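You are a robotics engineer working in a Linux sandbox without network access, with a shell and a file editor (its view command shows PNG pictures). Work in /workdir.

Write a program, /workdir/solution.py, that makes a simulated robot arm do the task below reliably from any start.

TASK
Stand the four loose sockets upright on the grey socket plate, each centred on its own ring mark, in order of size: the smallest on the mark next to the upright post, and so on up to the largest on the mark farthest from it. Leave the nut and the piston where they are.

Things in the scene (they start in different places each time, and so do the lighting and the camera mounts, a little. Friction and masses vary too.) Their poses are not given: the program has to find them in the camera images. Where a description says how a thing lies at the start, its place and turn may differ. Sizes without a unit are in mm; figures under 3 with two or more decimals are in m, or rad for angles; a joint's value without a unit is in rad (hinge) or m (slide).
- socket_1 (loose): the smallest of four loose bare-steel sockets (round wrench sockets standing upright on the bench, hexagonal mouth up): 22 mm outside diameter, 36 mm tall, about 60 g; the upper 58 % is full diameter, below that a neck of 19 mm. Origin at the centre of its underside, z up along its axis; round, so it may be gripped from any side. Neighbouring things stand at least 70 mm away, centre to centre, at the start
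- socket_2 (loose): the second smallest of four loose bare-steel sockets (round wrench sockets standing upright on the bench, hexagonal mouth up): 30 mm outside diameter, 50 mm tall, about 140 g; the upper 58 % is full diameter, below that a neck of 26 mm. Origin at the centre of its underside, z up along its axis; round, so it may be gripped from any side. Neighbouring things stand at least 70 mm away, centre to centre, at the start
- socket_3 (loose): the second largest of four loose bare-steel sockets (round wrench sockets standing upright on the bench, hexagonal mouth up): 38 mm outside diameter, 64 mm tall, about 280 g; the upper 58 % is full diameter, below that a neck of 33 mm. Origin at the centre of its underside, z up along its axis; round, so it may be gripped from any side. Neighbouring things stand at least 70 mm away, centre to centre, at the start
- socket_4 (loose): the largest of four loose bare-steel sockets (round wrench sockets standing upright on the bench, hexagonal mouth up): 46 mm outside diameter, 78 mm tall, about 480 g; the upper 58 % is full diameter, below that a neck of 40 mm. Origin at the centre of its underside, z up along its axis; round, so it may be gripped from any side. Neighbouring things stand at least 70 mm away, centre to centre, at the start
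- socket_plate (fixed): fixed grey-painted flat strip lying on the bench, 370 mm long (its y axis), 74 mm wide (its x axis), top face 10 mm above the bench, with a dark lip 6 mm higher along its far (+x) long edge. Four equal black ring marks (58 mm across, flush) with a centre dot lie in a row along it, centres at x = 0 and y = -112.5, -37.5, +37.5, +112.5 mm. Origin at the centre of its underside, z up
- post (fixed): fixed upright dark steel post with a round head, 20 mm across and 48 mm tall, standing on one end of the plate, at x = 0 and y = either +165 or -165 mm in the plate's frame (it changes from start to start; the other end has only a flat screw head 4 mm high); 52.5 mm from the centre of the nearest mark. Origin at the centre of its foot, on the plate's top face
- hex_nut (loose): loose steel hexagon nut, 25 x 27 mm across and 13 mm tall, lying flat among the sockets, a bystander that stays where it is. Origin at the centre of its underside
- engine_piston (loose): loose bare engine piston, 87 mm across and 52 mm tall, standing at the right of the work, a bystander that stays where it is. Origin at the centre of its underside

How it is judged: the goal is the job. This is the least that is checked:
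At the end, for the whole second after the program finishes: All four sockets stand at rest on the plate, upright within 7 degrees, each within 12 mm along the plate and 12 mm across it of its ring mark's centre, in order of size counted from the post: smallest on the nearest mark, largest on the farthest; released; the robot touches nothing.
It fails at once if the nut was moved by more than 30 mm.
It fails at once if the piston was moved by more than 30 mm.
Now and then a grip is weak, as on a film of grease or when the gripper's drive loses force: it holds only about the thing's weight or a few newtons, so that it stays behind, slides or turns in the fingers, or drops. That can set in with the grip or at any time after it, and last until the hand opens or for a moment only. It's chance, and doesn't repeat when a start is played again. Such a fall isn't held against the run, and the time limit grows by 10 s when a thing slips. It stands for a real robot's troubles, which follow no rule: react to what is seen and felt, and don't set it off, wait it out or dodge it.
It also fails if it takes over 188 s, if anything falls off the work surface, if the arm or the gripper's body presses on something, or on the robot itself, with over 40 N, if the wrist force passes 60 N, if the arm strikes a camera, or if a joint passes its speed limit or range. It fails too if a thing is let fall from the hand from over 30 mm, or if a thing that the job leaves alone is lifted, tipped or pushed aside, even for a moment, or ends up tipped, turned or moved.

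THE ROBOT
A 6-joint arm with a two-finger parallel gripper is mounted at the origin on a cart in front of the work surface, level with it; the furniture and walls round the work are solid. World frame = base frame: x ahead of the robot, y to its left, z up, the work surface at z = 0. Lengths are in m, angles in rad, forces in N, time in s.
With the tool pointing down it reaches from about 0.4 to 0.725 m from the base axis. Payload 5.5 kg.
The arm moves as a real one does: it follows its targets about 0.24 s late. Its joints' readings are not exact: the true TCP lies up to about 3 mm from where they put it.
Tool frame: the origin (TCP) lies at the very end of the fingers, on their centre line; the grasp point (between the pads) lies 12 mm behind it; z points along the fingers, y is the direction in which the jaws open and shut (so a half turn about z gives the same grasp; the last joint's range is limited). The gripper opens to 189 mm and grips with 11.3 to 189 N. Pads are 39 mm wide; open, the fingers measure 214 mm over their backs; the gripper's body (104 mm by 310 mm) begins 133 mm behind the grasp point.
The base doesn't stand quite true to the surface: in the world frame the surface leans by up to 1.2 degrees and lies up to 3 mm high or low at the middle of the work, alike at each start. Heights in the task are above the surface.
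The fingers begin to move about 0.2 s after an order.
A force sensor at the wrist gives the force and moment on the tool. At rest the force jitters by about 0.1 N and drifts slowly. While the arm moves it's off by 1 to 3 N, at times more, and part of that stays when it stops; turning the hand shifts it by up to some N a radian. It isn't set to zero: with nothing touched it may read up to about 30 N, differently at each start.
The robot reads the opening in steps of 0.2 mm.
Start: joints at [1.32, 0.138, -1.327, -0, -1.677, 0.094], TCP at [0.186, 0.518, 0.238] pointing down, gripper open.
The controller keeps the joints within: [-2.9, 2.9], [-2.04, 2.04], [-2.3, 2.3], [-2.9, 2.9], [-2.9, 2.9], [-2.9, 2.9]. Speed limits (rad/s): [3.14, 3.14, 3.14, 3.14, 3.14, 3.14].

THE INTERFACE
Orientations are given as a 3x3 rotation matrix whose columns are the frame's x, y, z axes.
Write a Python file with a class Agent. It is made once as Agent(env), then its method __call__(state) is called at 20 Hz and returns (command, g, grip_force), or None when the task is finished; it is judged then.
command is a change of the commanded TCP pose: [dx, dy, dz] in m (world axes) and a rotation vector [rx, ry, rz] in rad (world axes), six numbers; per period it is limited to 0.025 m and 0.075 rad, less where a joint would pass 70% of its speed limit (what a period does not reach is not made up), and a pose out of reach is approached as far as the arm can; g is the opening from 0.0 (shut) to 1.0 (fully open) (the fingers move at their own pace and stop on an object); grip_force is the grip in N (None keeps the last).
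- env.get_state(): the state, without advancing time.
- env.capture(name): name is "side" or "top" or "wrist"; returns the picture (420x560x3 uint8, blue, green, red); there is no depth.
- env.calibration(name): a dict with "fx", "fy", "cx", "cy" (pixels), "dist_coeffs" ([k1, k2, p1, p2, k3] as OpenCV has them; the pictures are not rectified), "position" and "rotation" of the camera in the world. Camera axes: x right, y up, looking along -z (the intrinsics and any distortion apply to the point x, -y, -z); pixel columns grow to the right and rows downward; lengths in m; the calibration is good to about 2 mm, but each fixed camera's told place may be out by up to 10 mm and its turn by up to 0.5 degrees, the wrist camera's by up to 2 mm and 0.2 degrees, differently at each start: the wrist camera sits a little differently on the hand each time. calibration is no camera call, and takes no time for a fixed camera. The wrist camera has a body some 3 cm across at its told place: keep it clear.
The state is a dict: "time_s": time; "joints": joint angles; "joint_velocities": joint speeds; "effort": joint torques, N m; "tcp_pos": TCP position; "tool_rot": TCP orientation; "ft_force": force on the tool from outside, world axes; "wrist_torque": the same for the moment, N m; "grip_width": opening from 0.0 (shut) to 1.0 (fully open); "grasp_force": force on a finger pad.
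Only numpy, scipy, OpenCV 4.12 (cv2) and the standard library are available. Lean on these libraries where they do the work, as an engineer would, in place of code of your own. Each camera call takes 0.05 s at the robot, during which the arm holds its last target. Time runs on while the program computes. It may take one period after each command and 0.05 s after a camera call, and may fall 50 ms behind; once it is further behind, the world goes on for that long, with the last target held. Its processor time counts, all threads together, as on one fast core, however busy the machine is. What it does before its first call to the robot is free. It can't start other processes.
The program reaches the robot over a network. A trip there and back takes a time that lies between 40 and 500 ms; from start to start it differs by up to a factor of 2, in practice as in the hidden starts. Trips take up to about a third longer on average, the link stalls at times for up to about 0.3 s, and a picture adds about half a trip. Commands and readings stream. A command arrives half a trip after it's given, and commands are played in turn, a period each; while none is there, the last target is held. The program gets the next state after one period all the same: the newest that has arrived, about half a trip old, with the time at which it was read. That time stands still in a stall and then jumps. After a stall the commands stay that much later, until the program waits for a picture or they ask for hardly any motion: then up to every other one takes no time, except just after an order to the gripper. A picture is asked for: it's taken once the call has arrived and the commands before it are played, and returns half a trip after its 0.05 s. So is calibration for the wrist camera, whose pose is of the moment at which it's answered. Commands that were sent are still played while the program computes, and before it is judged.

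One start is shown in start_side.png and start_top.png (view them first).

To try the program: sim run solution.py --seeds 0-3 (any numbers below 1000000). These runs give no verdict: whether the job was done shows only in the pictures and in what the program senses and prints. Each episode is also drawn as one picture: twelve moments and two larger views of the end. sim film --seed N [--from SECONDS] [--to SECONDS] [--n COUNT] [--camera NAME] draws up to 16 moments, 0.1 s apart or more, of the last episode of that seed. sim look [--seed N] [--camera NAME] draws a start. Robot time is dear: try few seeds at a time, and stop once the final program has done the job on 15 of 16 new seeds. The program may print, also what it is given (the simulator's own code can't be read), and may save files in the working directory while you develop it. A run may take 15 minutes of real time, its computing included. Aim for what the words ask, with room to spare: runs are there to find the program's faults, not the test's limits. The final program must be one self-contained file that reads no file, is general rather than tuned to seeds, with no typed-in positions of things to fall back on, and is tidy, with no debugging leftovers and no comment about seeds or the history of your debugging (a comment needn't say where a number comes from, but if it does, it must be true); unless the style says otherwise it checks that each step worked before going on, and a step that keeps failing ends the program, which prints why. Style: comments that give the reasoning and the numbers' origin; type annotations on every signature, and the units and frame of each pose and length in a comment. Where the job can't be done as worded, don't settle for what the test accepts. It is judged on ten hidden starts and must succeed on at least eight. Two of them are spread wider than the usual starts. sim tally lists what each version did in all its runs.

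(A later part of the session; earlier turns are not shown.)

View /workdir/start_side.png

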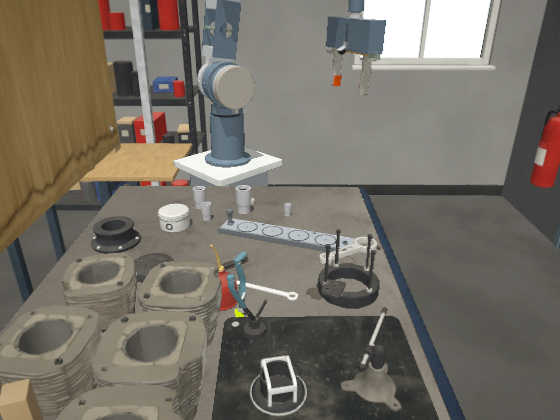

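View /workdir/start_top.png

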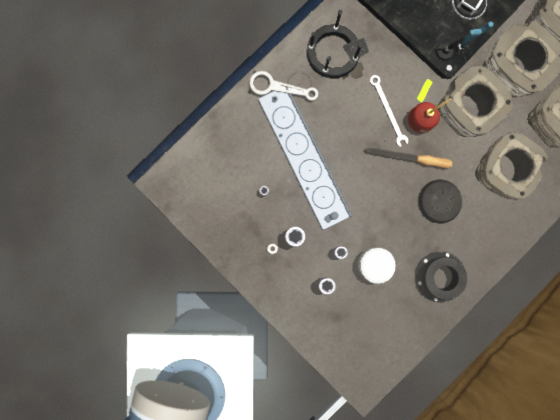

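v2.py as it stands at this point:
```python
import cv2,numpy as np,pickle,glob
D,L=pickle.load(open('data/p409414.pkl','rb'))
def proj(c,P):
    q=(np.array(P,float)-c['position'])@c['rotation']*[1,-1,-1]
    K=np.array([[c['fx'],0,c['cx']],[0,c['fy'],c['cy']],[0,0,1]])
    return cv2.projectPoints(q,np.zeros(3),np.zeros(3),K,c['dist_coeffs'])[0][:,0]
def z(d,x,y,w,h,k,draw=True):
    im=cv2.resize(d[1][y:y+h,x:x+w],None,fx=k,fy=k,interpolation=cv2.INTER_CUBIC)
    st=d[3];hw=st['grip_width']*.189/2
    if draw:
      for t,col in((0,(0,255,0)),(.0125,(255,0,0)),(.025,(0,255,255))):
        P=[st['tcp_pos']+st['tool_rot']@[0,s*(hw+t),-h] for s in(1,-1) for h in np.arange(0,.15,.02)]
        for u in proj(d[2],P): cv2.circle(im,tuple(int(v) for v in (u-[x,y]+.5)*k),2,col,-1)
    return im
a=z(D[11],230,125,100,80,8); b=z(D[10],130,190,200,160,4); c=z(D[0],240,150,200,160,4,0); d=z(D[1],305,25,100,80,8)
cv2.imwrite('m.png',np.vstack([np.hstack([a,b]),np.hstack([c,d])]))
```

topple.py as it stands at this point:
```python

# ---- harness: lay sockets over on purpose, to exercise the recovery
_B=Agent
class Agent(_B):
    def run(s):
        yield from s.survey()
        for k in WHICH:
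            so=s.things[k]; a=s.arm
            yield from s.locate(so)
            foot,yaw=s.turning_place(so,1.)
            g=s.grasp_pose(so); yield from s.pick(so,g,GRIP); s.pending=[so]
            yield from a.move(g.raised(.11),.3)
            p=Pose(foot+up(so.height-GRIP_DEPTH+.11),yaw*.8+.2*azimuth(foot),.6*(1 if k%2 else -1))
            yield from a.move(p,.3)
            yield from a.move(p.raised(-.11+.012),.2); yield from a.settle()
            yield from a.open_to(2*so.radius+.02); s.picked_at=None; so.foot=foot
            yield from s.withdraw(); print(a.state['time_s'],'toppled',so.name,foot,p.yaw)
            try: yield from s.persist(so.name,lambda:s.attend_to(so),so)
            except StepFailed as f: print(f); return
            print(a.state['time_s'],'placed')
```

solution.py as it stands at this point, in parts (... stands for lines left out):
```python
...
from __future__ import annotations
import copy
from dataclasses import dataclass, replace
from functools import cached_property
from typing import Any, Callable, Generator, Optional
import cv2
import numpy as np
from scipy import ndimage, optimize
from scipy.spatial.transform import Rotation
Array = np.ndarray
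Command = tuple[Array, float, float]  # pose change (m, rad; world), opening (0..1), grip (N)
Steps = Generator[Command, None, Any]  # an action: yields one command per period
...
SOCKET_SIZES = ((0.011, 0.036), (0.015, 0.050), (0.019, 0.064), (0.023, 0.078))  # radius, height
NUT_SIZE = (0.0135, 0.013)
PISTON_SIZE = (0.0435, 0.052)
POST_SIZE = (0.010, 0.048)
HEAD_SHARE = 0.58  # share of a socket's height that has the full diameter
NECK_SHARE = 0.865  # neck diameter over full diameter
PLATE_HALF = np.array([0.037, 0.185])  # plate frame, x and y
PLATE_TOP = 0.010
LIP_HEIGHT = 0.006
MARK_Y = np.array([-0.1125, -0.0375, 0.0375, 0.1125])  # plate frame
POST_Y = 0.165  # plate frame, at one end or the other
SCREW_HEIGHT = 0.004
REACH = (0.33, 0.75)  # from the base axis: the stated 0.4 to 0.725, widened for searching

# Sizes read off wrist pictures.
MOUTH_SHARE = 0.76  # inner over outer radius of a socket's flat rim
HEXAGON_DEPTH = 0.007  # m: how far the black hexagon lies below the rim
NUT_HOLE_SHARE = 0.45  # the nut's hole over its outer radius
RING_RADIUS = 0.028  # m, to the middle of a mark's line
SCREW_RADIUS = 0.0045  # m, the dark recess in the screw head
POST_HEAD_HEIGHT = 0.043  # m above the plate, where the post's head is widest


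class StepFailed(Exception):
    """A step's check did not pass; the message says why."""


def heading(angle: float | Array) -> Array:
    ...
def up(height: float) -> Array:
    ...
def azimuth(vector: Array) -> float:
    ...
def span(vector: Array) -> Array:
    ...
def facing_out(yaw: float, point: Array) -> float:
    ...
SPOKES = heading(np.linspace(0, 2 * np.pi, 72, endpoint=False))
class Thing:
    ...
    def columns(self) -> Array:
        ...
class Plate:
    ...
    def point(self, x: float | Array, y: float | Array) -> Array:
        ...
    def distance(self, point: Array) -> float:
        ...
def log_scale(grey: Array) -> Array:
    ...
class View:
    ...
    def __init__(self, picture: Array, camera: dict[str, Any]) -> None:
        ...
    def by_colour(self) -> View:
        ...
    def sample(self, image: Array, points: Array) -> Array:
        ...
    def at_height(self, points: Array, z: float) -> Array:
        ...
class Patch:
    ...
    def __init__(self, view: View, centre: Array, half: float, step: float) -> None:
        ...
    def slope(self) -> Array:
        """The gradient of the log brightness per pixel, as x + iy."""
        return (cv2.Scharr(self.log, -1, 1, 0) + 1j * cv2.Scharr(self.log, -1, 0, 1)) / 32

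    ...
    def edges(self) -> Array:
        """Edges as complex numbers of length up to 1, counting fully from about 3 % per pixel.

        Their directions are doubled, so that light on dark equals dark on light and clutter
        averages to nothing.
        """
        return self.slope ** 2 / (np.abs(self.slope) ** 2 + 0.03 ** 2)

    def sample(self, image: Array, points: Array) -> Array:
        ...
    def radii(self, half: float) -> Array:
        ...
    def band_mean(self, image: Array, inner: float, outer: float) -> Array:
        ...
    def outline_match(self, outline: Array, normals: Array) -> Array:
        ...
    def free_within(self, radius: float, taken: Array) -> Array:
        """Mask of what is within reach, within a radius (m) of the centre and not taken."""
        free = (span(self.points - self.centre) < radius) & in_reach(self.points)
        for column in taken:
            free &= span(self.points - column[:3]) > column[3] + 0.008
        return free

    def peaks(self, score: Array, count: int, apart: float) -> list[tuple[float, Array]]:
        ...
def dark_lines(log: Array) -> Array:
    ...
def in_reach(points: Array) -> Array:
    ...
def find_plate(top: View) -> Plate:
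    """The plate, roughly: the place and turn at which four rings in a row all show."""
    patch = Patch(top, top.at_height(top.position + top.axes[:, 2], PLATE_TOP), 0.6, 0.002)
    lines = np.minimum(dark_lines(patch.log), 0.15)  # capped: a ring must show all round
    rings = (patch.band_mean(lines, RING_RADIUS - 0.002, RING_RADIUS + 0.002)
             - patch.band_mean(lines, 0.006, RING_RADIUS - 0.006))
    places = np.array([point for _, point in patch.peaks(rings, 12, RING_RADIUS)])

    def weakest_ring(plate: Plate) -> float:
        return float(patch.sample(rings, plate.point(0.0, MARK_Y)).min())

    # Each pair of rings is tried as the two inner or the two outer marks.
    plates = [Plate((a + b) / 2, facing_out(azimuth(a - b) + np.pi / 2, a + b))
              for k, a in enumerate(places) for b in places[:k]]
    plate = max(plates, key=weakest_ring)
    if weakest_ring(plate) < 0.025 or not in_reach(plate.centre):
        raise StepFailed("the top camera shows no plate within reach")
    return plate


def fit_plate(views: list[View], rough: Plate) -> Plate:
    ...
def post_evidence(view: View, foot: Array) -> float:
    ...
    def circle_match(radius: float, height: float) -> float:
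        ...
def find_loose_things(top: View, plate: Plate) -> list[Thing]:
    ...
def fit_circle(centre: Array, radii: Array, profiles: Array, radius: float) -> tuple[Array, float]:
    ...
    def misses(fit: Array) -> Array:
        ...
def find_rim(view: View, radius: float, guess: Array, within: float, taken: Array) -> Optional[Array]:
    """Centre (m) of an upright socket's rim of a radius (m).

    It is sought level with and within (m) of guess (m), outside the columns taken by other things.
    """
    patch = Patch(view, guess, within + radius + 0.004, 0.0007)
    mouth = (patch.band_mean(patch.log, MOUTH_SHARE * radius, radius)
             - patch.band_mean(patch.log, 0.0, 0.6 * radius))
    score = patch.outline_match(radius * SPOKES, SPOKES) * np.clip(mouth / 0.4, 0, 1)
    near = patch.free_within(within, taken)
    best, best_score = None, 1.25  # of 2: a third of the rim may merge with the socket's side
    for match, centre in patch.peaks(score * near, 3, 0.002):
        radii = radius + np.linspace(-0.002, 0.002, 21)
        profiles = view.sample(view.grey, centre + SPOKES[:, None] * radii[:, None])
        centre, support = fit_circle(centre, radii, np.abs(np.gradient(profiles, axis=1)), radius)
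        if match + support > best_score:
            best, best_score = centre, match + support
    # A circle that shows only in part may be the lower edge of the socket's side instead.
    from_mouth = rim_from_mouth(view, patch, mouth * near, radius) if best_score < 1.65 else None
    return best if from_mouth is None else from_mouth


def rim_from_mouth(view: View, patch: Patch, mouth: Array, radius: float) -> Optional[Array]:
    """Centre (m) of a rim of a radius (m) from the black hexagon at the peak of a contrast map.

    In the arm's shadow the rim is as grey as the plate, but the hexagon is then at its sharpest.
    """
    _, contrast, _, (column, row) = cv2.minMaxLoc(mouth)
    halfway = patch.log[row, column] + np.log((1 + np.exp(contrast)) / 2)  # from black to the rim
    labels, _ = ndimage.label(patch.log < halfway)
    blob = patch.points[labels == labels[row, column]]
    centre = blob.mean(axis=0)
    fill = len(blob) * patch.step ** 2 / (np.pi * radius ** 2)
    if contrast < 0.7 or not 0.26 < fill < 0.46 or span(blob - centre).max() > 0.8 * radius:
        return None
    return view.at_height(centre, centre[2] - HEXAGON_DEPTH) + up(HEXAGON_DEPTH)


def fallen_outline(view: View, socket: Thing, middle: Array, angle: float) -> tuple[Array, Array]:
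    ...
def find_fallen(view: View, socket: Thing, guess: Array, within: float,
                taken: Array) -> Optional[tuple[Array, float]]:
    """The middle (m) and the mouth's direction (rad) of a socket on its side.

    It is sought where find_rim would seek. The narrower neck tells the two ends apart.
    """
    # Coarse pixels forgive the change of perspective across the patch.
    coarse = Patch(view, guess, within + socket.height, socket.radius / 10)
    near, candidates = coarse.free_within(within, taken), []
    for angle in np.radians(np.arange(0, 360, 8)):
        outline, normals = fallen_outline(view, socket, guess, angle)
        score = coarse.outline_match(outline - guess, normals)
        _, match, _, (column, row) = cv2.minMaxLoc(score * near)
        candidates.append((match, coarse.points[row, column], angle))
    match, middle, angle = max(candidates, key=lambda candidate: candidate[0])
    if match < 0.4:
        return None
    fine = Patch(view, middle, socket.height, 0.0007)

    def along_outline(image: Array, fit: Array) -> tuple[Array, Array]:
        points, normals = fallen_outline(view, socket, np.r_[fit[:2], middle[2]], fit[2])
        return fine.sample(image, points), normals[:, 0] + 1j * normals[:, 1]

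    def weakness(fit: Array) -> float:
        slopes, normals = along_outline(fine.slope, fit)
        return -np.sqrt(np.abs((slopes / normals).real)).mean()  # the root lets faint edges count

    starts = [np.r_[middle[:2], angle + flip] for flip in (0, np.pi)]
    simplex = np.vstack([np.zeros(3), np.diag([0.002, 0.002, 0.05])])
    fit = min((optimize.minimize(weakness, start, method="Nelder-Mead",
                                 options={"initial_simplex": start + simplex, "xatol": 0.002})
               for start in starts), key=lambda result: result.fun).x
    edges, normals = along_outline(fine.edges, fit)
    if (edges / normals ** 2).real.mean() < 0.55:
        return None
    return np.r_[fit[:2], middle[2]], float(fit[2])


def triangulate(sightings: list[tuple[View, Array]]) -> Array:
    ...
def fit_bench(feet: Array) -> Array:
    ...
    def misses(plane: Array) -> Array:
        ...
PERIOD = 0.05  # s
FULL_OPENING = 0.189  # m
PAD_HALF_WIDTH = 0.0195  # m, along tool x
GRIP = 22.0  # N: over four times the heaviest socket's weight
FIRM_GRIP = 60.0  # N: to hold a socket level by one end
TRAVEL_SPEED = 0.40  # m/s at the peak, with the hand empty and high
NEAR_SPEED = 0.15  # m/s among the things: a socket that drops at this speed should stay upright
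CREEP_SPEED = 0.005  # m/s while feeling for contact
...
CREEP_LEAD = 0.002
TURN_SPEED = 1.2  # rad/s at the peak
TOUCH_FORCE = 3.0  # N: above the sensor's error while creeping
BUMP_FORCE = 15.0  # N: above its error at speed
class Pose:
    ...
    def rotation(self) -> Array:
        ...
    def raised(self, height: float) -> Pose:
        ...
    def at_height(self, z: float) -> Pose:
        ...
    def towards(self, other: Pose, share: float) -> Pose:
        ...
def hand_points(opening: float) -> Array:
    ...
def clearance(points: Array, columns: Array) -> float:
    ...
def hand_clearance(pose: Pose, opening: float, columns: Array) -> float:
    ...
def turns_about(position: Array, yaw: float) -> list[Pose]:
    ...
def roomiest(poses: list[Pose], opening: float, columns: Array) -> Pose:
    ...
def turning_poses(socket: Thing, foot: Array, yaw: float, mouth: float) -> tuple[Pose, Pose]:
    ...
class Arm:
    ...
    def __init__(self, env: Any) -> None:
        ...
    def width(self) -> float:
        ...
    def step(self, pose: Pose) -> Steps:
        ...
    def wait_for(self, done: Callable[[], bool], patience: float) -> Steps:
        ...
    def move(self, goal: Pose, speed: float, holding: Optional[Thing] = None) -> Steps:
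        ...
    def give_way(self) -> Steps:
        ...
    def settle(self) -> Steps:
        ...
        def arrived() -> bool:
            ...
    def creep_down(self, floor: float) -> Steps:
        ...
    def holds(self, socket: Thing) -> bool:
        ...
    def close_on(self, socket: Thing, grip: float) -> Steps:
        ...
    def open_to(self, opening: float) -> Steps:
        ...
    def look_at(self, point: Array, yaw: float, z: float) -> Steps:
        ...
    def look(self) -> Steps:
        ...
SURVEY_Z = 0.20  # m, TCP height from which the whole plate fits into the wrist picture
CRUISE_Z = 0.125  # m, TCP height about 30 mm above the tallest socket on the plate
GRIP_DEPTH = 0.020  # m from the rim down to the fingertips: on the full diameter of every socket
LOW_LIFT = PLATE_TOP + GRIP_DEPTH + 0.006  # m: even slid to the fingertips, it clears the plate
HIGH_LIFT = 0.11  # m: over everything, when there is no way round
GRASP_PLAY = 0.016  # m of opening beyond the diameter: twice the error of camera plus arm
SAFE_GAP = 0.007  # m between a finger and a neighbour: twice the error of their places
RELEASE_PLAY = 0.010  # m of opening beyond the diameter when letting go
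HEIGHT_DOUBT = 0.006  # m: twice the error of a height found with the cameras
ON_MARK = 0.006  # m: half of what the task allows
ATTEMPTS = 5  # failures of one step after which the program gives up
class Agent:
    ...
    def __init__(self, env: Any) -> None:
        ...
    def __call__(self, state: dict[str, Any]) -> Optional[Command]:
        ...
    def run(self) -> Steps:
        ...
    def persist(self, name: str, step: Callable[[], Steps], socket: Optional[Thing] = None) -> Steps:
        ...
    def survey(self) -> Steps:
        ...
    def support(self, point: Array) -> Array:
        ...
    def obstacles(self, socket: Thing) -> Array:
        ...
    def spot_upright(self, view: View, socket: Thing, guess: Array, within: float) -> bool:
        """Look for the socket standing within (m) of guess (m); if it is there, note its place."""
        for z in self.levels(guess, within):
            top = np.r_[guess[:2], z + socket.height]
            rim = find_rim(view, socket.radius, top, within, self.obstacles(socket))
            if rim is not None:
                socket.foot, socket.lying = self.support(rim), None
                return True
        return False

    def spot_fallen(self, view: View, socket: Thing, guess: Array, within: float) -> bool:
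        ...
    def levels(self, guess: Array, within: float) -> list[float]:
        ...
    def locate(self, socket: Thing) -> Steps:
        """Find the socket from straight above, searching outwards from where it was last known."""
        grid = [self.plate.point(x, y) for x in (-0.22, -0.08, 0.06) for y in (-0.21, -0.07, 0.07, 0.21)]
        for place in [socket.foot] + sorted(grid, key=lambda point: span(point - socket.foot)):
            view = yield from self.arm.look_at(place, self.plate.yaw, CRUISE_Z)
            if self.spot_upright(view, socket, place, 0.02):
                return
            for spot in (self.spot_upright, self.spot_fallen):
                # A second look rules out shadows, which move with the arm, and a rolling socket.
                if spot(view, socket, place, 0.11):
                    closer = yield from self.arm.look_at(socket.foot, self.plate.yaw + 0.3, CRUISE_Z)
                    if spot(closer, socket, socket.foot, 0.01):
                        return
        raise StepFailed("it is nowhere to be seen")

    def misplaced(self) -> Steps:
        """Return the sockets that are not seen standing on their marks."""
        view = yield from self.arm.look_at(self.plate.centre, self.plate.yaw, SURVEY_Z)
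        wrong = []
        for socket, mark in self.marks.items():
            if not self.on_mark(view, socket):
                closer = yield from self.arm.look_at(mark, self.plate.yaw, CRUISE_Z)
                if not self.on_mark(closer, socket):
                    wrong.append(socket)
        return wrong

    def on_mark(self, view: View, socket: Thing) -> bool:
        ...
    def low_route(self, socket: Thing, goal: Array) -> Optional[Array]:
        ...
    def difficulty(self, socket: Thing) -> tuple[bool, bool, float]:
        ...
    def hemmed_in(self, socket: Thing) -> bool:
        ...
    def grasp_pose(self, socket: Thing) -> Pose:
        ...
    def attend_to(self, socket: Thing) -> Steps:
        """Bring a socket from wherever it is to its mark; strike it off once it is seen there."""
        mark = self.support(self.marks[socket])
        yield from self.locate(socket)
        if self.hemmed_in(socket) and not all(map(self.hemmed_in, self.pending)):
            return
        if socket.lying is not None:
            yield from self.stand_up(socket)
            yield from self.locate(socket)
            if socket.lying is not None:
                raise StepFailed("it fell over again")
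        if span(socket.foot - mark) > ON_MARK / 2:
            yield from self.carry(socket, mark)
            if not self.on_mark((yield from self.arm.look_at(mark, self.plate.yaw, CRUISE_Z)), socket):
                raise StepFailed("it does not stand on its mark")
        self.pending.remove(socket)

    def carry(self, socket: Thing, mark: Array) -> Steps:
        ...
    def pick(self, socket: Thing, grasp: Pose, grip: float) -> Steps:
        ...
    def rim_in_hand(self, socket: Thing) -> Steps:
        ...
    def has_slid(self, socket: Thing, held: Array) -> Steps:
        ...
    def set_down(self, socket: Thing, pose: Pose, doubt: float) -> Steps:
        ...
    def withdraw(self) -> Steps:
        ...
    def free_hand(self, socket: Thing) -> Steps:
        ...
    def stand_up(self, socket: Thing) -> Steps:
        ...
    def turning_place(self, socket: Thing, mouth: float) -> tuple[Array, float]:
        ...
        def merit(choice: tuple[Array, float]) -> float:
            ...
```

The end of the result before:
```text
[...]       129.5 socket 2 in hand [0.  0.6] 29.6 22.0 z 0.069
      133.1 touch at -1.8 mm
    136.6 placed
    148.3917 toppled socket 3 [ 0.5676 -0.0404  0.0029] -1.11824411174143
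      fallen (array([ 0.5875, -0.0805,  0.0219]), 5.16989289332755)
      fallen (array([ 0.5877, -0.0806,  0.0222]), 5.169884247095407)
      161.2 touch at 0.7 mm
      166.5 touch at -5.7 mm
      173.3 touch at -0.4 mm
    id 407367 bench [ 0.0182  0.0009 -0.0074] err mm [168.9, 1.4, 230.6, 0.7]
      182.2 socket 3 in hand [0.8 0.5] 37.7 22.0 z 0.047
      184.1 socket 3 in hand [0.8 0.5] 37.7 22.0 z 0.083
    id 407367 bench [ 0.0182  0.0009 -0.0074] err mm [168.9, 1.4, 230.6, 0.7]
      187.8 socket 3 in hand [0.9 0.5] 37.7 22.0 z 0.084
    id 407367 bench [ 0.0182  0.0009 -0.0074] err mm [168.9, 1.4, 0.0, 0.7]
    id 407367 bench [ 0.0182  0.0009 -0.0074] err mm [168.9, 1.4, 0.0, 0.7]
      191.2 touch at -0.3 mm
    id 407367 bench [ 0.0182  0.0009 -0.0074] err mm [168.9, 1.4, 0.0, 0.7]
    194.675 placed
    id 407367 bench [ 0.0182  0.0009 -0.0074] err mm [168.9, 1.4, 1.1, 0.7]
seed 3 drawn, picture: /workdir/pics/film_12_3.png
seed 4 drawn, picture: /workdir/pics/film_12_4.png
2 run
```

```bash
cd /workdir; python3 - <<'E'
import pickle,numpy as np,cv2
L,S=pickle.load(open('/workdir/data/r408633.pkl','rb'))
T=[];seen=set()
for k,raw,a,r in L:
    if k=='rim' and a[2]==.015: continue
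    if id(raw[0]) not in seen: seen.add(id(raw[0])); T.append(raw[0])
    if r is not None: print(len(T)-1,k,a[0],a[2:4] if k!='rim' else a[1:3],r)
T=[cv2.putText(cv2.resize(t,None,fx=.7,fy=.7,interpolation=cv2.INTER_AREA),str(i+8),(5,285),0,.7,(0,255,0)) for i,t in enumerate(T[8:24])]
cv2.imwrite('m0.png',np.vstack([np.hstack(T[i:i+4]) for i in range(0,len(T),4)]))
E
```

View /workdir/m0.png

```text
0 rim 0.023 (array([ 0.4676805 , -0.27215788,  0.08135998]), 0.02) [ 0.46742118 -0.27235541  0.08135998]
1 fallen 0.023 (array([ 0.4676805 , -0.27215788,  0.02635998]), 0.11) (array([ 0.4885838 , -0.22182621,  0.02635998]), 1.1206215689571477)
2 fallen 0.023 (array([ 0.4885838 , -0.22182621,  0.02688839]), 0.01) (array([ 0.48844848, -0.22204541,  0.02688839]), 1.1211863216225209)
3 rim 0.023 (array([ 0.4676805 , -0.27215788,  0.08135998]), 0.02) [ 0.4692424  -0.27119093  0.08135998]
4 rim 0.023 (array([ 0.46928873, -0.27110651,  0.08182501]), 0.012) [ 0.4698448  -0.27218015  0.08182501]
5 rim 0.023 (array([ 0.46928676, -0.27109576,  0.11780117]), 0.012) [ 0.46986477 -0.27217595  0.11780117]
6 rim 0.023 (array([ 0.47864383, -0.39269341,  0.11766425]), 0.012) [ 0.47926834 -0.39380278  0.11766425]
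7 rim 0.023 (array([ 0.47910809, -0.39393057,  0.091239  ]), 0.02) [ 0.47865395 -0.39286843  0.091239  ]
8 rim 0.015 (array([ 0.50538848, -0.12441781,  0.05446953]), 0.02) [ 0.50512426 -0.12443095  0.05446953]
9 fallen 0.015 (array([ 0.4676805 , -0.27215788,  0.01835998]), 0.11) (array([ 0.51114383, -0.37222889,  0.01835998]), 5.448152382811985)
12 rim 0.015 (array([ 0.56335297, -0.21335081,  0.05530748]), 0.11) [ 0.50146737 -0.12515032  0.05530748]
13 rim 0.015 (array([ 0.50146737, -0.12515032,  0.05439432]), 0.01) [ 0.50109507 -0.12404851  0.05439432]
14 rim 0.015 (array([ 0.5011972 , -0.12369372,  0.05478707]), 0.012) [ 0.50189989 -0.12496364  0.05478707]
15 rim 0.015 (array([ 0.50113893, -0.12409523,  0.09082095]), 0.012) [ 0.5018536  -0.12535572  0.09082095]
16 rim 0.015 (array([ 0.59107032, -0.2936533 ,  0.09206485]), 0.012) [ 0.59180718 -0.2949488   0.09206485]
19 rim 0.015 (array([ 0.65578855, -0.31849672,  0.05674444]), 0.11) [ 0.59048162 -0.29334069  0.05674444]
21 fallen 0.015 (array([ 0.56335297, -0.21335081,  0.02030748]), 0.11) (array([ 0.60949696, -0.31359024,  0.02030748]), 5.553383204691118)
30 fallen 0.015 (array([ 0.35306114, -0.39822197,  0.01587413]), 0.11) (array([ 0.42856754, -0.42450549,  0.01587413]), 2.243616587331897)
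35 fallen 0.015 (array([ 0.35306114, -0.39822197,  0.01587413]), 0.11) (array([ 0.42852939, -0.42444007,  0.01587413]), 2.24081140488582)
```

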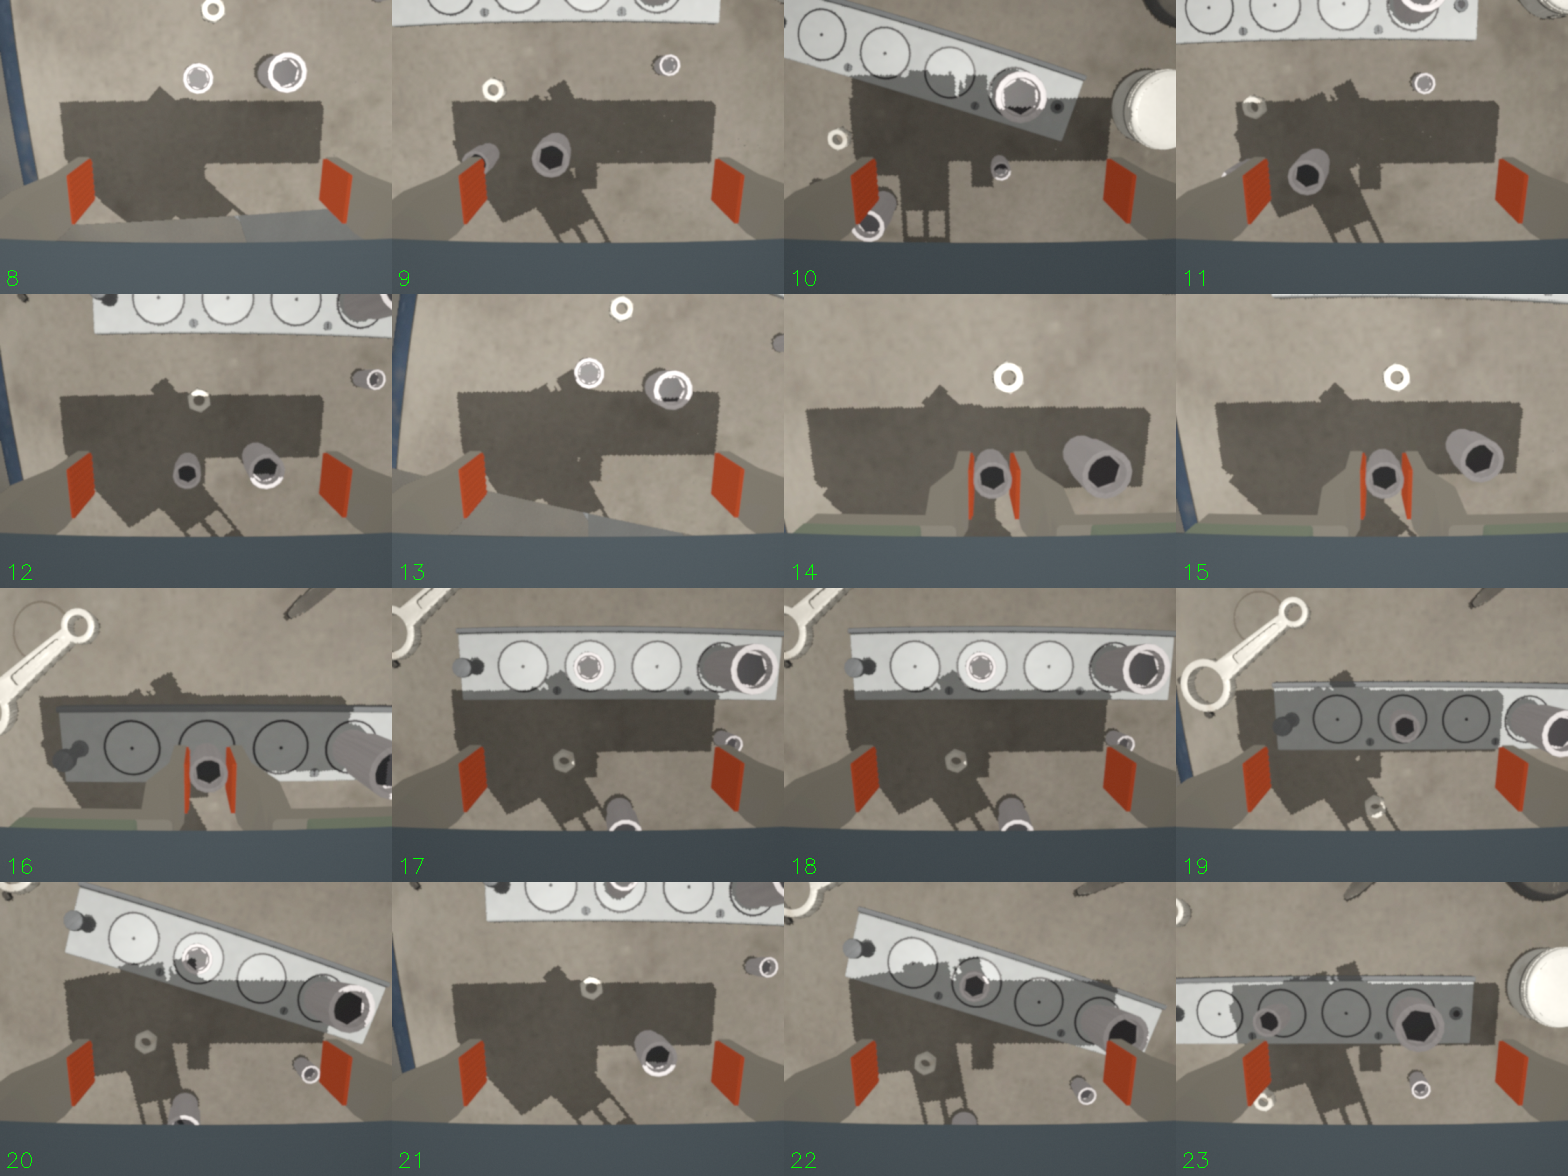

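```bash
cd /workdir; cat > t7.py <<'E'
import pickle,glob,sys
from solution import *
import solution as so
fc=so.fit_circle; pk=Patch.peaks; log=[]
def f(*a):
    r=fc(*a); log.append(round(r[1],2)); return r
def p(s,*a):
    r=pk(s,*a); log.append([round(x[0],2) for x in r]); return r
so.fit_circle=f; Patch.peaks=p
L,S=pickle.load(open('/workdir/data/r408633.pkl','rb'))
T=[];seen=set()
for k,raw,a,r in L:
    if k=='rim' and a[2]==.015: continue
    if id(raw[0]) not in seen: seen.add(id(raw[0])); T.append((raw,a))
a=T[17][1];O=[]
for i in (17,19,20,22,23):
    v=View(*T[i][0]); log.clear(); r=find_rim(v,*a); radius=a[0]
    patch=Patch(v,a[1],.04,.0007)
    mouth = (patch.band_mean(patch.log, MOUTH_SHARE * radius, radius)- patch.band_mean(patch.log, 0.0, 0.6 * radius))
    print(i,r,log,(mouth*patch.free_within(.02,a[3])).max())
    O.append(Patch(v,a[1],.03,.0002).grey.astype('u1'))
cv2.imwrite('m.png',np.hstack(O))
E
python3 t7.py
```

View /workdir/m.png

```text
17 None [[0.28, 0.26, 0.26], 0.71, 0.32, 0.64] 0.45263958
19 [ 0.59221642 -0.2940564   0.06561402] [[0.56, 0.44, 0.4], 0.83, 0.38, 0.5] 0.89613867
20 None [[0.33, 0.28, 0.26], 0.5, 0.39, 0.35] 0.49694252
22 [ 0.59207447 -0.29373956  0.06561402] [[0.55, 0.52, 0.51], 0.24, 0.35, 0.9] 0.9201164
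23 [ 0.59153398 -0.29411349  0.06561402] [[0.51, 0.35, 0.31], 0.92, 0.32, 0.36] 0.8751526
```

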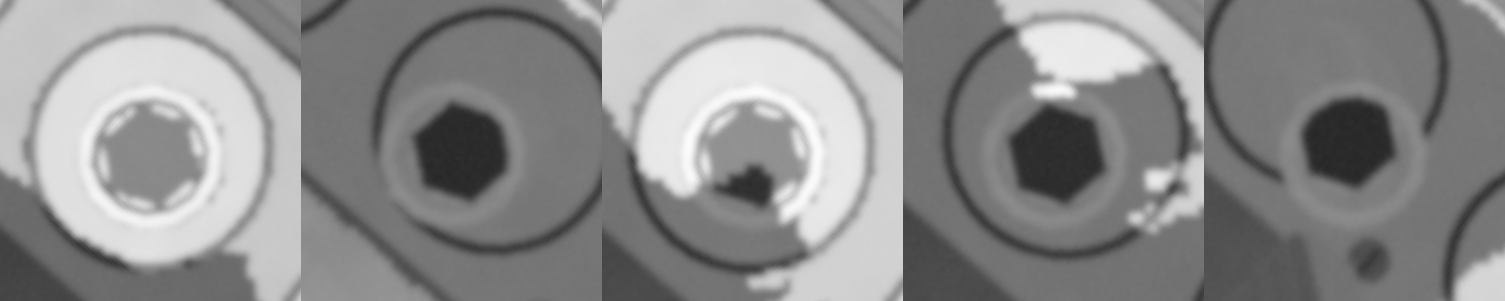

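```bash
cd /workdir; cp solution.py old.py; python3 - <<'E'
s=open('solution.py').read()
def rep(a,b):
    global s
    assert a in s,a
    s=s.replace(a,b)
rep('''"""The gradient of the log brightness per pixel, as x + iy."""
        return (cv2.Scharr(self.log, -1, 1, 0) + 1j * cv2.Scharr(self.log, -1, 0, 1)) / 32''','''"""The gradient in grey levels per pixel, as x + iy."""
        return (cv2.Scharr(self.grey, -1, 1, 0) + 1j * cv2.Scharr(self.grey, -1, 0, 1)) / 32''')
rep("counting fully from about 3 % per pixel.","any slope well above the noise counting fully.")
rep("+ 0.03 ** 2)","+ EDGE_NOISE ** 2)")
rep("POST_HEAD_HEIGHT =","EDGE_NOISE = 1.5  # grey levels per pixel: the gradient of noise and of the bench's grain\nPOST_HEAD_HEIGHT =")
rep("# Sizes read off wrist pictures.","# Estimated from wrist pictures.")
rep("np.clip(mouth / 0.4, 0, 1)","np.clip(mouth / 0.3, 0, 1)")
rep("patch.peaks(score * near, 3, 0.002)","patch.peaks(score * near, 4, 0.001)")
rep("    if contrast < 0.7 or not 0.26 < fill < 0.46 or span(blob - centre).max() > 0.8 * radius:","""    # The hexagon fills 0.3 to 0.4 of the disc; in the light, the chamfer round it looks dark too.
    if contrast < 0.3 or not 0.26 < fill < 0.55 or span(blob - centre).max() > 1.22 * np.sqrt(fill) * radius:""")
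rep("    In the arm's shadow the rim is as grey as the plate, but the hexagon is then at its sharpest.","    The rim may be just as bright as the plate, but the hexagon shows all the same.")
rep("from the black hexagon","from the dark hexagon")
open('solution.py','w').write(s)
E
cat > t8.py <<'E'
import pickle,glob,sys,importlib,numpy as np,cv2
from multiprocessing import Pool
import solution,old
C=[];N=[]
for f in sorted(glob.glob('data/r*.pkl')):
    L,S=pickle.load(open(f,'rb'));T=[];seen=set()
    for k,raw,a,r in L:
        if k!='rim':continue
        if len(a)==3:a=(*a,np.zeros((0,4)))
        if r is not None:C.append((raw,a,r))
        if a[2]!=.015 and id(raw[0]) not in seen: seen.add(id(raw[0])); T.append((raw,a))
        if r is None and a[2]==.11 and not('408633' in f and np.hypot(*(a[1][:2]-[.592,-.294]))<.13): N.append((raw,a))
    if '408633' in f:
        for i in (17,18,19,20,22,23): C.append((T[i][0],T[17][1],np.array([.592,-.294,0])))
def ev(x):
    m,g=x;m=importlib.import_module(m);E=[];cv2.setNumThreads(1)
    V=lambda raw:m.View(np.clip(raw[0]*g,0,255).astype('u1'),raw[1])
    for raw,a,r in C:
        q=m.find_rim(V(raw),*a);E.append(np.nan if q is None else m.span(q-r)*1000)
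    E=np.array(E);fa=sum(m.find_rim(V(raw),*a) is not None for raw,a in N)
    return x,len(E),'miss',[(int(i),C[i][1][2]) for i in np.where(np.isnan(E))[0]],'off',[(int(i),C[i][1][2],round(float(E[i]),1)) for i in np.where(E>1.5)[0]],'false',int(fa),len(N)
for r in Pool(4).map(ev,[(m,g) for m in('old','solution') for g in(1.,.5,1.15)]):print(*r)
E
python3 t8.py
```

```text
('old', 1.0) 134 miss [(2, 0.015), (96, 0.02), (97, 0.02), (98, 0.02), (99, 0.02), (100, 0.02), (101, 0.02)] off [(105, 0.015, 5.9)] false 0 28
('old', 0.5) 134 miss [(2, 0.015), (96, 0.02), (97, 0.02), (98, 0.02), (99, 0.02), (100, 0.02), (101, 0.02)] off [(105, 0.015, 5.9)] false 0 28
('old', 1.15) 134 miss [(2, 0.015), (96, 0.02), (97, 0.02), (98, 0.02), (99, 0.02), (100, 0.02), (101, 0.02)] off [(105, 0.015, 5.9)] false 0 28
('solution', 1.0) 134 miss [(2, 0.015), (96, 0.02), (97, 0.02), (98, 0.02), (99, 0.02), (100, 0.02), (101, 0.02)] off [(30, 0.02, 1.5), (105, 0.015, 5.9)] false 0 28
('solution', 0.5) 134 miss [(2, 0.015), (96, 0.02), (97, 0.02), (98, 0.02), (99, 0.02), (100, 0.02), (101, 0.02)] off [(30, 0.02, 1.5), (105, 0.015, 5.9)] false 0 28
('solution', 1.15) 134 miss [(2, 0.015), (96, 0.02), (97, 0.02), (98, 0.02), (99, 0.02), (100, 0.02), (101, 0.02)] off [(30, 0.02, 1.5), (105, 0.015, 5.9)] false 0 28
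```

```bash
cd /workdir; python3 - <<'E'
s=open('t8.py').read()
l="        if a[2]!=.015 and id(raw[0]) not in seen: seen.add(id(raw[0])); T.append((raw,a))\n"
s=s.replace(l,"").replace("        if k!='rim':continue\n",l.replace("a[2]!=.015","(k!='rim' or a[2]!=.015)")+"        if k!='rim':continue\n")
open('t8.py','w').write(s)
E
python3 t8.py
```

```text
('old', 1.0) 134 miss [(2, 0.015), (96, 0.02), (97, 0.02), (99, 0.02)] off [(105, 0.015, 5.9)] false 0 28
('old', 0.5) 134 miss [(2, 0.015), (96, 0.02), (97, 0.02), (99, 0.02)] off [(105, 0.015, 5.9)] false 0 28
('old', 1.15) 134 miss [(2, 0.015), (96, 0.02), (97, 0.02), (99, 0.02)] off [(105, 0.015, 5.9)] false 0 28
('solution', 1.0) 134 miss [(2, 0.015)] off [(30, 0.02, 1.5), (105, 0.015, 5.9)] false 0 28
('solution', 0.5) 134 miss [(2, 0.015), (99, 0.02)] off [(30, 0.02, 1.5), (105, 0.015, 5.9)] false 0 28
('solution', 1.15) 134 miss [(2, 0.015), (99, 0.02)] off [(30, 0.02, 1.5), (105, 0.015, 5.9)] false 0 28
```

```bash
cd /workdir; python3 - <<'E'
s=open('solution.py').read()
def rep(a,b):
    global s
    assert a in s,a
    s=s.replace(a,b)
def between(a,b,new):
    global s
    i=s.index(a); j=s.index(b,i); s=s[:i]+new+s[j:]
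between("        grid = [self.plate.point(x, y)","            for spot in (self",'''        known = socket.foot
        aside = known + 0.05 * heading(self.plate.yaw)  # moves a shadow's edge off the mouth
        grid = [self.plate.point(x, y) for x in (-0.22, -0.08, 0.06) for y in (-0.21, -0.07, 0.07, 0.21)]
        for place in [known, aside] + sorted(grid, key=lambda point: span(point - known)):
            view = yield from self.arm.look_at(place, self.plate.yaw, CRUISE_Z)
            if span(place - known) < 0.06 and self.spot_upright(view, socket, known, 0.02):
                return
''')
rep('''        raise StepFailed("it is nowhere to be seen")''','''        socket.foot = known
        raise StepFailed(f"the {socket.name} is nowhere to be seen")'''.replace("the {socket","{socket"))
rep('''                closer = yield from self.arm.look_at(mark, self.plate.yaw, CRUISE_Z)
                if not self.on_mark(closer, socket):
''','''                yield from self.locate(socket)
                if socket.lying is not None or span(socket.foot - mark) > ON_MARK:
''')
rep(".real.mean() < 0.55:",".real.mean() < 0.6:  # one long edge alone scores up to about 0.5")
open('solution.py','w').write(s)
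E
mkdir -p looks; for s in $(seq 100 129); do cp $(sim look --seed $s --camera top | grep -o '/workdir.*png') looks/$s.png; done
cat > t9.py <<'E'
import pickle,glob
from solution import *
cal=pickle.load(open('data/p409414.pkl','rb'))[0][0][2];T=[]
lsa=optimize.linear_sum_assignment
def f(S,maximize):
    r,c=lsa(S,maximize=True);m=[]
    for i,j in zip(r,c):
        Q=S.copy();Q[i,j]=-9;a,b=lsa(Q,maximize=True);m.append(S[r,c].sum()-Q[a,b].sum())
    print(S[r,c].round(2),'margin',round(min(m),2),end=' ');return r,c
optimize.linear_sum_assignment=f
for fn in sorted(glob.glob('looks/*.png')):
    im=cv2.imread(fn);v=View(im,cal);pl=find_plate(v);th=find_loose_things(v,pl);print(fn,[round(float(span(t.foot)),2) for t in th],span(pl.point(0.,MARK_Y)).max().round(2),round(pl.yaw,2),'gap',round(min(clearance(a.foot,b.columns())-a.radius for a in th[:4] for b in th if a is not b),3),round(min(pl.distance(a.foot)-a.radius for a in th),3))
    def px(p): return tuple(int(x) for x in cv2.projectPoints(((p-v.position)@v.axes)[None],np.zeros(3),np.zeros(3),v.matrix,v.distortion)[0][0,0])
    for t,n in zip(th,'1234NP'): cv2.putText(im,n,np.add(px(t.foot+up(t.height)),(8,-6)),0,.45,(0,255,0))
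    for m in pl.point(0.,MARK_Y): cv2.circle(im,px(m),2,(0,0,255),-1)
    T.append(im[70:330,140:420])
cv2.imwrite('m.png',np.vstack([np.hstack(T[i:i+6]) for i in range(0,30,6)]))
E
python3 t9.py
```

View /workdir/m.png

```text
[0.8  0.89 0.91 0.88 0.95 0.98] margin 0.12 looks/100.png [0.48, 0.48, 0.43, 0.44, 0.47, 0.5] 0.74 -1.11 gap 0.032 0.057
[0.84 0.88 0.87 0.84 0.96 0.96] margin 0.13 looks/101.png [0.49, 0.49, 0.45, 0.49, 0.49, 0.63] 0.72 -0.86 gap 0.048 0.072
[0.84 0.87 0.85 0.88 0.96 0.98] margin 0.15 looks/102.png [0.52, 0.46, 0.56, 0.48, 0.51, 0.63] 0.71 -0.94 gap 0.036 0.023
[0.91 0.84 0.91 0.87 0.97 0.98] margin 0.18 looks/103.png [0.47, 0.5, 0.49, 0.44, 0.48, 0.58] 0.65 -0.72 gap 0.038 0.042
[0.87 0.82 0.88 0.87 0.97 0.98] margin 0.16 looks/104.png [0.49, 0.56, 0.48, 0.46, 0.54, 0.66] 0.76 -1.05 gap 0.033 0.038
[0.88 0.95 0.92 0.9  0.96 0.98] margin 0.13 looks/105.png [0.47, 0.53, 0.56, 0.51, 0.53, 0.62] 0.73 -0.86 gap 0.033 0.054
[0.89 0.84 0.83 0.83 0.93 0.98] margin 0.12 looks/106.png [0.46, 0.52, 0.51, 0.45, 0.48, 0.59] 0.73 -0.92 gap 0.042 0.087
[0.88 0.87 0.88 0.87 0.96 0.98] margin 0.11 looks/107.png [0.53, 0.48, 0.5, 0.56, 0.49, 0.63] 0.71 -0.75 gap 0.049 0.029
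[0.82 0.87 0.9  0.88 0.95 0.99] margin 0.14 looks/108.png [0.58, 0.6, 0.49, 0.48, 0.6, 0.62] 0.75 -0.98 gap 0.051 0.065
[0.9  0.89 0.9  0.88 0.97 0.99] margin 0.11 looks/109.png [0.52, 0.55, 0.55, 0.5, 0.42, 0.63] 0.71 -0.98 gap 0.059 0.044
[0.75 0.73 0.85 0.86 0.91 0.98] margin 0.11 looks/110.png [0.42, 0.54, 0.48, 0.51, 0.44, 0.58] 0.72 -0.91 gap 0.07 0.06
[0.81 0.87 0.88 0.85 0.94 0.96] margin 0.12 looks/111.png [0.48, 0.57, 0.43, 0.5, 0.5, 0.64] 0.66 -0.79 gap 0.029 0.037
[0.82 0.83 0.84 0.88 0.96 0.99] margin 0.16 looks/112.png [0.54, 0.5, 0.45, 0.42, 0.51, 0.58] 0.7 -1.1 gap 0.036 0.039
[0.82 0.88 0.91 0.88 0.97 0.97] margin 0.16 looks/113.png [0.53, 0.46, 0.46, 0.54, 0.49, 0.58] 0.68 -0.87 gap 0.027 0.05
[0.81 0.92 0.88 0.88 0.95 0.99] margin 0.14 looks/114.png [0.5, 0.45, 0.56, 0.49, 0.42, 0.54] 0.71 -0.8 gap 0.026 0.042
[0.83 0.9  0.91 0.87 0.97 0.99] margin 0.2 looks/115.png [0.5, 0.42, 0.43, 0.48, 0.38, 0.54] 0.64 -0.74 gap 0.029 0.028
[0.9  0.91 0.87 0.88 0.98 0.98] margin 0.13 looks/116.png [0.43, 0.45, 0.49, 0.44, 0.47, 0.57] 0.65 -0.71 gap 0.051 0.023
[0.81 0.84 0.84 0.83 0.92 0.96] margin 0.12 looks/117.png [0.54, 0.52, 0.51, 0.5, 0.53, 0.63] 0.75 -0.97 gap 0.03 0.028
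[0.84 0.87 0.88 0.89 0.96 0.97] margin 0.16 looks/118.png [0.47, 0.54, 0.5, 0.45, 0.53, 0.56] 0.73 -1.03 gap 0.041 0.025
[0.87 0.9  0.84 0.87 0.96 0.99] margin 0.15 looks/119.png [0.47, 0.49, 0.44, 0.52, 0.52, 0.64] 0.74 -1.02 gap 0.043 0.036
[0.91 0.91 0.88 0.89 0.97 0.97] margin 0.12 looks/120.png [0.51, 0.62, 0.55, 0.44, 0.53, 0.62] 0.73 -0.8 gap 0.059 0.032
[0.83 0.85 0.87 0.88 0.96 0.97] margin 0.14 looks/121.png [0.46, 0.49, 0.47, 0.47, 0.5, 0.51] 0.68 -0.84 gap 0.041 0.023
[0.82 0.93 0.89 0.92 0.97 0.99] margin 0.17 looks/122.png [0.53, 0.51, 0.57, 0.43, 0.43, 0.62] 0.76 -1.0 gap 0.046 0.054
[0.82 0.89 0.82 0.82 0.9  0.98] margin 0.14 looks/123.png [0.49, 0.46, 0.55, 0.5, 0.53, 0.59] 0.76 -1.05 gap 0.027 0.061
[0.9  0.87 0.85 0.9  0.98 0.99] margin 0.14 looks/124.png [0.48, 0.48, 0.56, 0.51, 0.42, 0.44] 0.7 -0.76 gap 0.05 0.055
[0.91 0.87 0.88 0.89 0.97 0.99] margin 0.13 looks/125.png [0.47, 0.57, 0.58, 0.48, 0.38, 0.64] 0.77 -1.05 gap 0.043 0.069
[0.81 0.89 0.91 0.88 0.98 0.99] margin 0.18 looks/126.png [0.59, 0.46, 0.48, 0.45, 0.53, 0.62] 0.7 -0.65 gap 0.038 0.028
[0.9  0.9  0.94 0.89 0.98 0.99] margin 0.1 looks/127.png [0.52, 0.51, 0.45, 0.49, 0.56, 0.61] 0.71 -0.7 gap 0.042 0.01
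[0.78 0.87 0.82 0.83 0.96 0.97] margin 0.15 looks/128.png [0.49, 0.47, 0.55, 0.58, 0.55, 0.66] 0.74 -0.9 gap 0.029 0.038
[0.73 0.89 0.89 0.91 0.96 0.98] margin 0.18 looks/129.png [0.5, 0.46, 0.42, 0.53, 0.5, 0.62] 0.61 -0.73 gap 0.035 0.038
```

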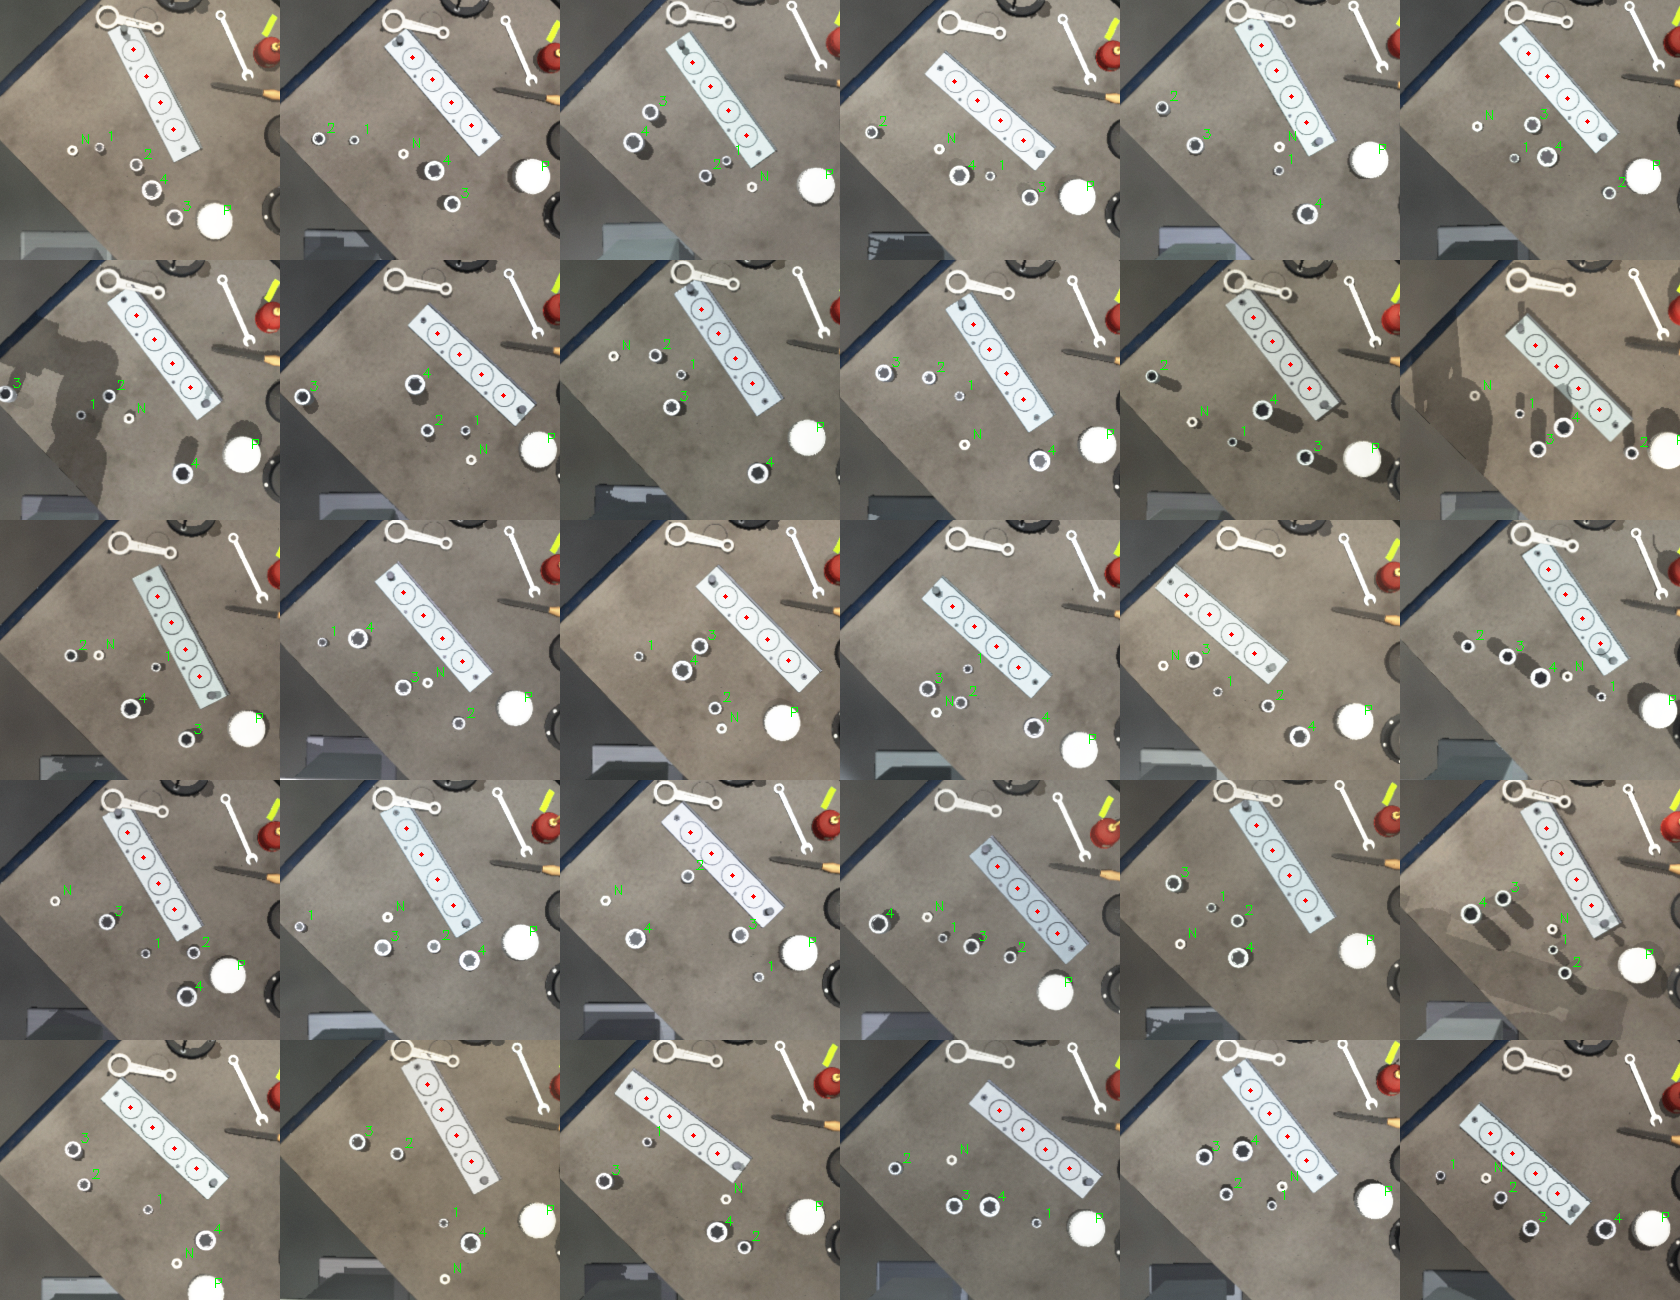

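```bash
cd /workdir; python3 - <<'E'
s=open('solution.py').read()
def rep(a,b):
    global s
    assert a in s,a
    s=s.replace(a,b)
rep('''"""Mask of what is within reach, within a radius (m) of the centre and not taken."""
        free = (span(self.points - self.centre) < radius) & in_reach(self.points)''','''"""Mask of the pixels within a radius (m) of the centre and outside the columns taken."""
        free = span(self.points - self.centre) < radius''')
rep('''            if rim is not None:
                socket.foot, socket.lying''','''            # Tools with socket-sized eyes lie out of reach, but so may the plate's far end.
            if rim is not None and (in_reach(rim) or self.plate.distance(rim) < 0):
                socket.foot, socket.lying''')
rep(" or not in_reach(plate.centre):",":")
rep("shows no plate within reach","does not show the plate")
open('solution.py','w').write(s)
E
sed 's/foot,yaw=s.turning_place(so,1.)/foot,yaw=s.plate.point(-.005,.02),s.plate.yaw+1.5/; s/yaw\*.8+.2\*azimuth(foot)/yaw/' topple.py > topple2.py
(cat solution.py dbg.py topple2.py; echo "WHICH=[0,3]") > test2.py; sim run test2.py --seeds 110
cat solution.py dbg.py > test.py; sim run test.py --seeds 125;  sim run test.py --seeds 123
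```

```text
seed 110: stopped at 24.65 s: the program stopped with an error, or used up its computing time (24.65 s, 0.6 s of it while the program computed)
  peaks (forces smoothed over 0.04 s; joint_speed as a share of its limit): {'wrist_N': 4.56, 'joint_speed': 0.48}
  printed:
    Traceback (most recent call last):
      File "/workdir/test2.py", line 1078, in __call__
        s.S.append(st); r=super().__call__(st)
                          ~~~~~~~~~~~~~~~~^^^^
      File "/workdir/test2.py", line 715, in __call__
        return next(self.steps, None)
      File "/workdir/test2.py", line 1099, in run
        yield from a.move(p.raised(-.11+.012),.2); yield from a.settle()
                                                   ^^^^^^^^^^^^^^^^^^^^^
      File "/workdir/test2.py", line 624, in settle
        raise StepFailed("the arm did not reach its target")
    program.StepFailed: the arm did not reach its target
seed 110 drawn, picture: /workdir/pics/film_13_110.png
1 run
seed 125: ran (90.49 s, 0.99 s of it while the program computed)
  peaks (forces smoothed over 0.04 s; joint_speed as a share of its limit): {'wrist_N': 30.22, 'joint_speed': 0.29}
  printed:
      19.2 socket 4 in hand [-0.2  1.2] 45.7 22.0 z 0.058
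      20.9 socket 4 in hand [-0.2  1.2] 45.7 22.0 z 0.094
      26.3 socket 4 in hand [-0.2  1.2] 45.7 22.0 z 0.101
      30.1 touch at -3.0 mm
      40.4 socket 1 in hand [0.2 1.2] 21.6 22.0 z 0.016
      42.1 socket 1 in hand [0.1 1.2] 21.6 22.0 z 0.052
      45.2 socket 1 in hand [0.2 1.2] 21.6 22.0 z 0.055
      48.4 touch at -1.1 mm
      58.1 socket 2 in hand [0.7 1.1] 29.6 22.0 z 0.033
      59.8 socket 2 in hand [0.8 1.1] 29.6 22.0 z 0.069
      62.5 socket 2 in hand [0.7 1.1] 29.6 22.0 z 0.07
      65.7 touch at -0.3 mm
      75.4 socket 3 in hand [0.8 1.1] 37.7 22.0 z 0.048
      77.1 socket 3 in hand [0.8 1.1] 37.7 22.0 z 0.084
      80.6 socket 3 in hand [0.8 1.1] 37.7 22.0 z 0.086
      83.9 touch at -0.7 mm
    Done: all four sockets stand on their marks.
    id 408652 bench [ 0.018  -0.0007 -0.0061] err mm [1.4, 0.8, 0.7, 0.3]
seed 125 drawn, picture: /workdir/pics/film_14_125.png
1 run
seed 123: ran (103.27 s, 0.94 s of it while the program computed)
  peaks (forces smoothed over 0.04 s; joint_speed as a share of its limit): {'wrist_N': 31.43, 'joint_speed': 0.36}
  printed:
      21.7 socket 2 in hand [0.4 0.3] 29.6 22.0 z 0.031
      23.7 socket 2 in hand [0.2 0.3] 29.6 22.0 z 0.067
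      27.8 socket 2 in hand [0.  0.3] 29.6 22.0 z 0.071
      31.6 touch at -1.2 mm
      42.5 socket 3 in hand [0.6 0.3] 37.5 22.0 z 0.048
      44.5 socket 3 in hand [0.6 0.3] 37.5 22.0 z 0.084
      48.0 socket 3 in hand [0.7 0.3] 37.5 22.0 z 0.086
      51.7 touch at -0.5 mm
      62.8 socket 4 in hand [0.6 0.3] 45.7 22.0 z 0.062
      64.9 socket 4 in hand [0.6 0.3] 45.7 22.0 z 0.098
      69.5 socket 4 in hand [0.6 0.2] 45.7 22.0 z 0.101
      73.5 touch at -1.2 mm
      85.1 socket 1 in hand [-0.   0.1] 21.6 22.0 z 0.018
      87.1 socket 1 in hand [0. 0.] 21.6 22.0 z 0.054
      91.0 socket 1 in hand [-0.2  0.2] 21.6 22.0 z 0.13
      95.4 touch at -0.4 mm
    Done: all four sockets stand on their marks.
    id 387909 bench [ 0.0157  0.0004 -0.0037] err mm [1.1, 1.4, 0.5, 0.6]
seed 123 drawn, picture: /workdir/pics/film_15_123.png
1 run
```

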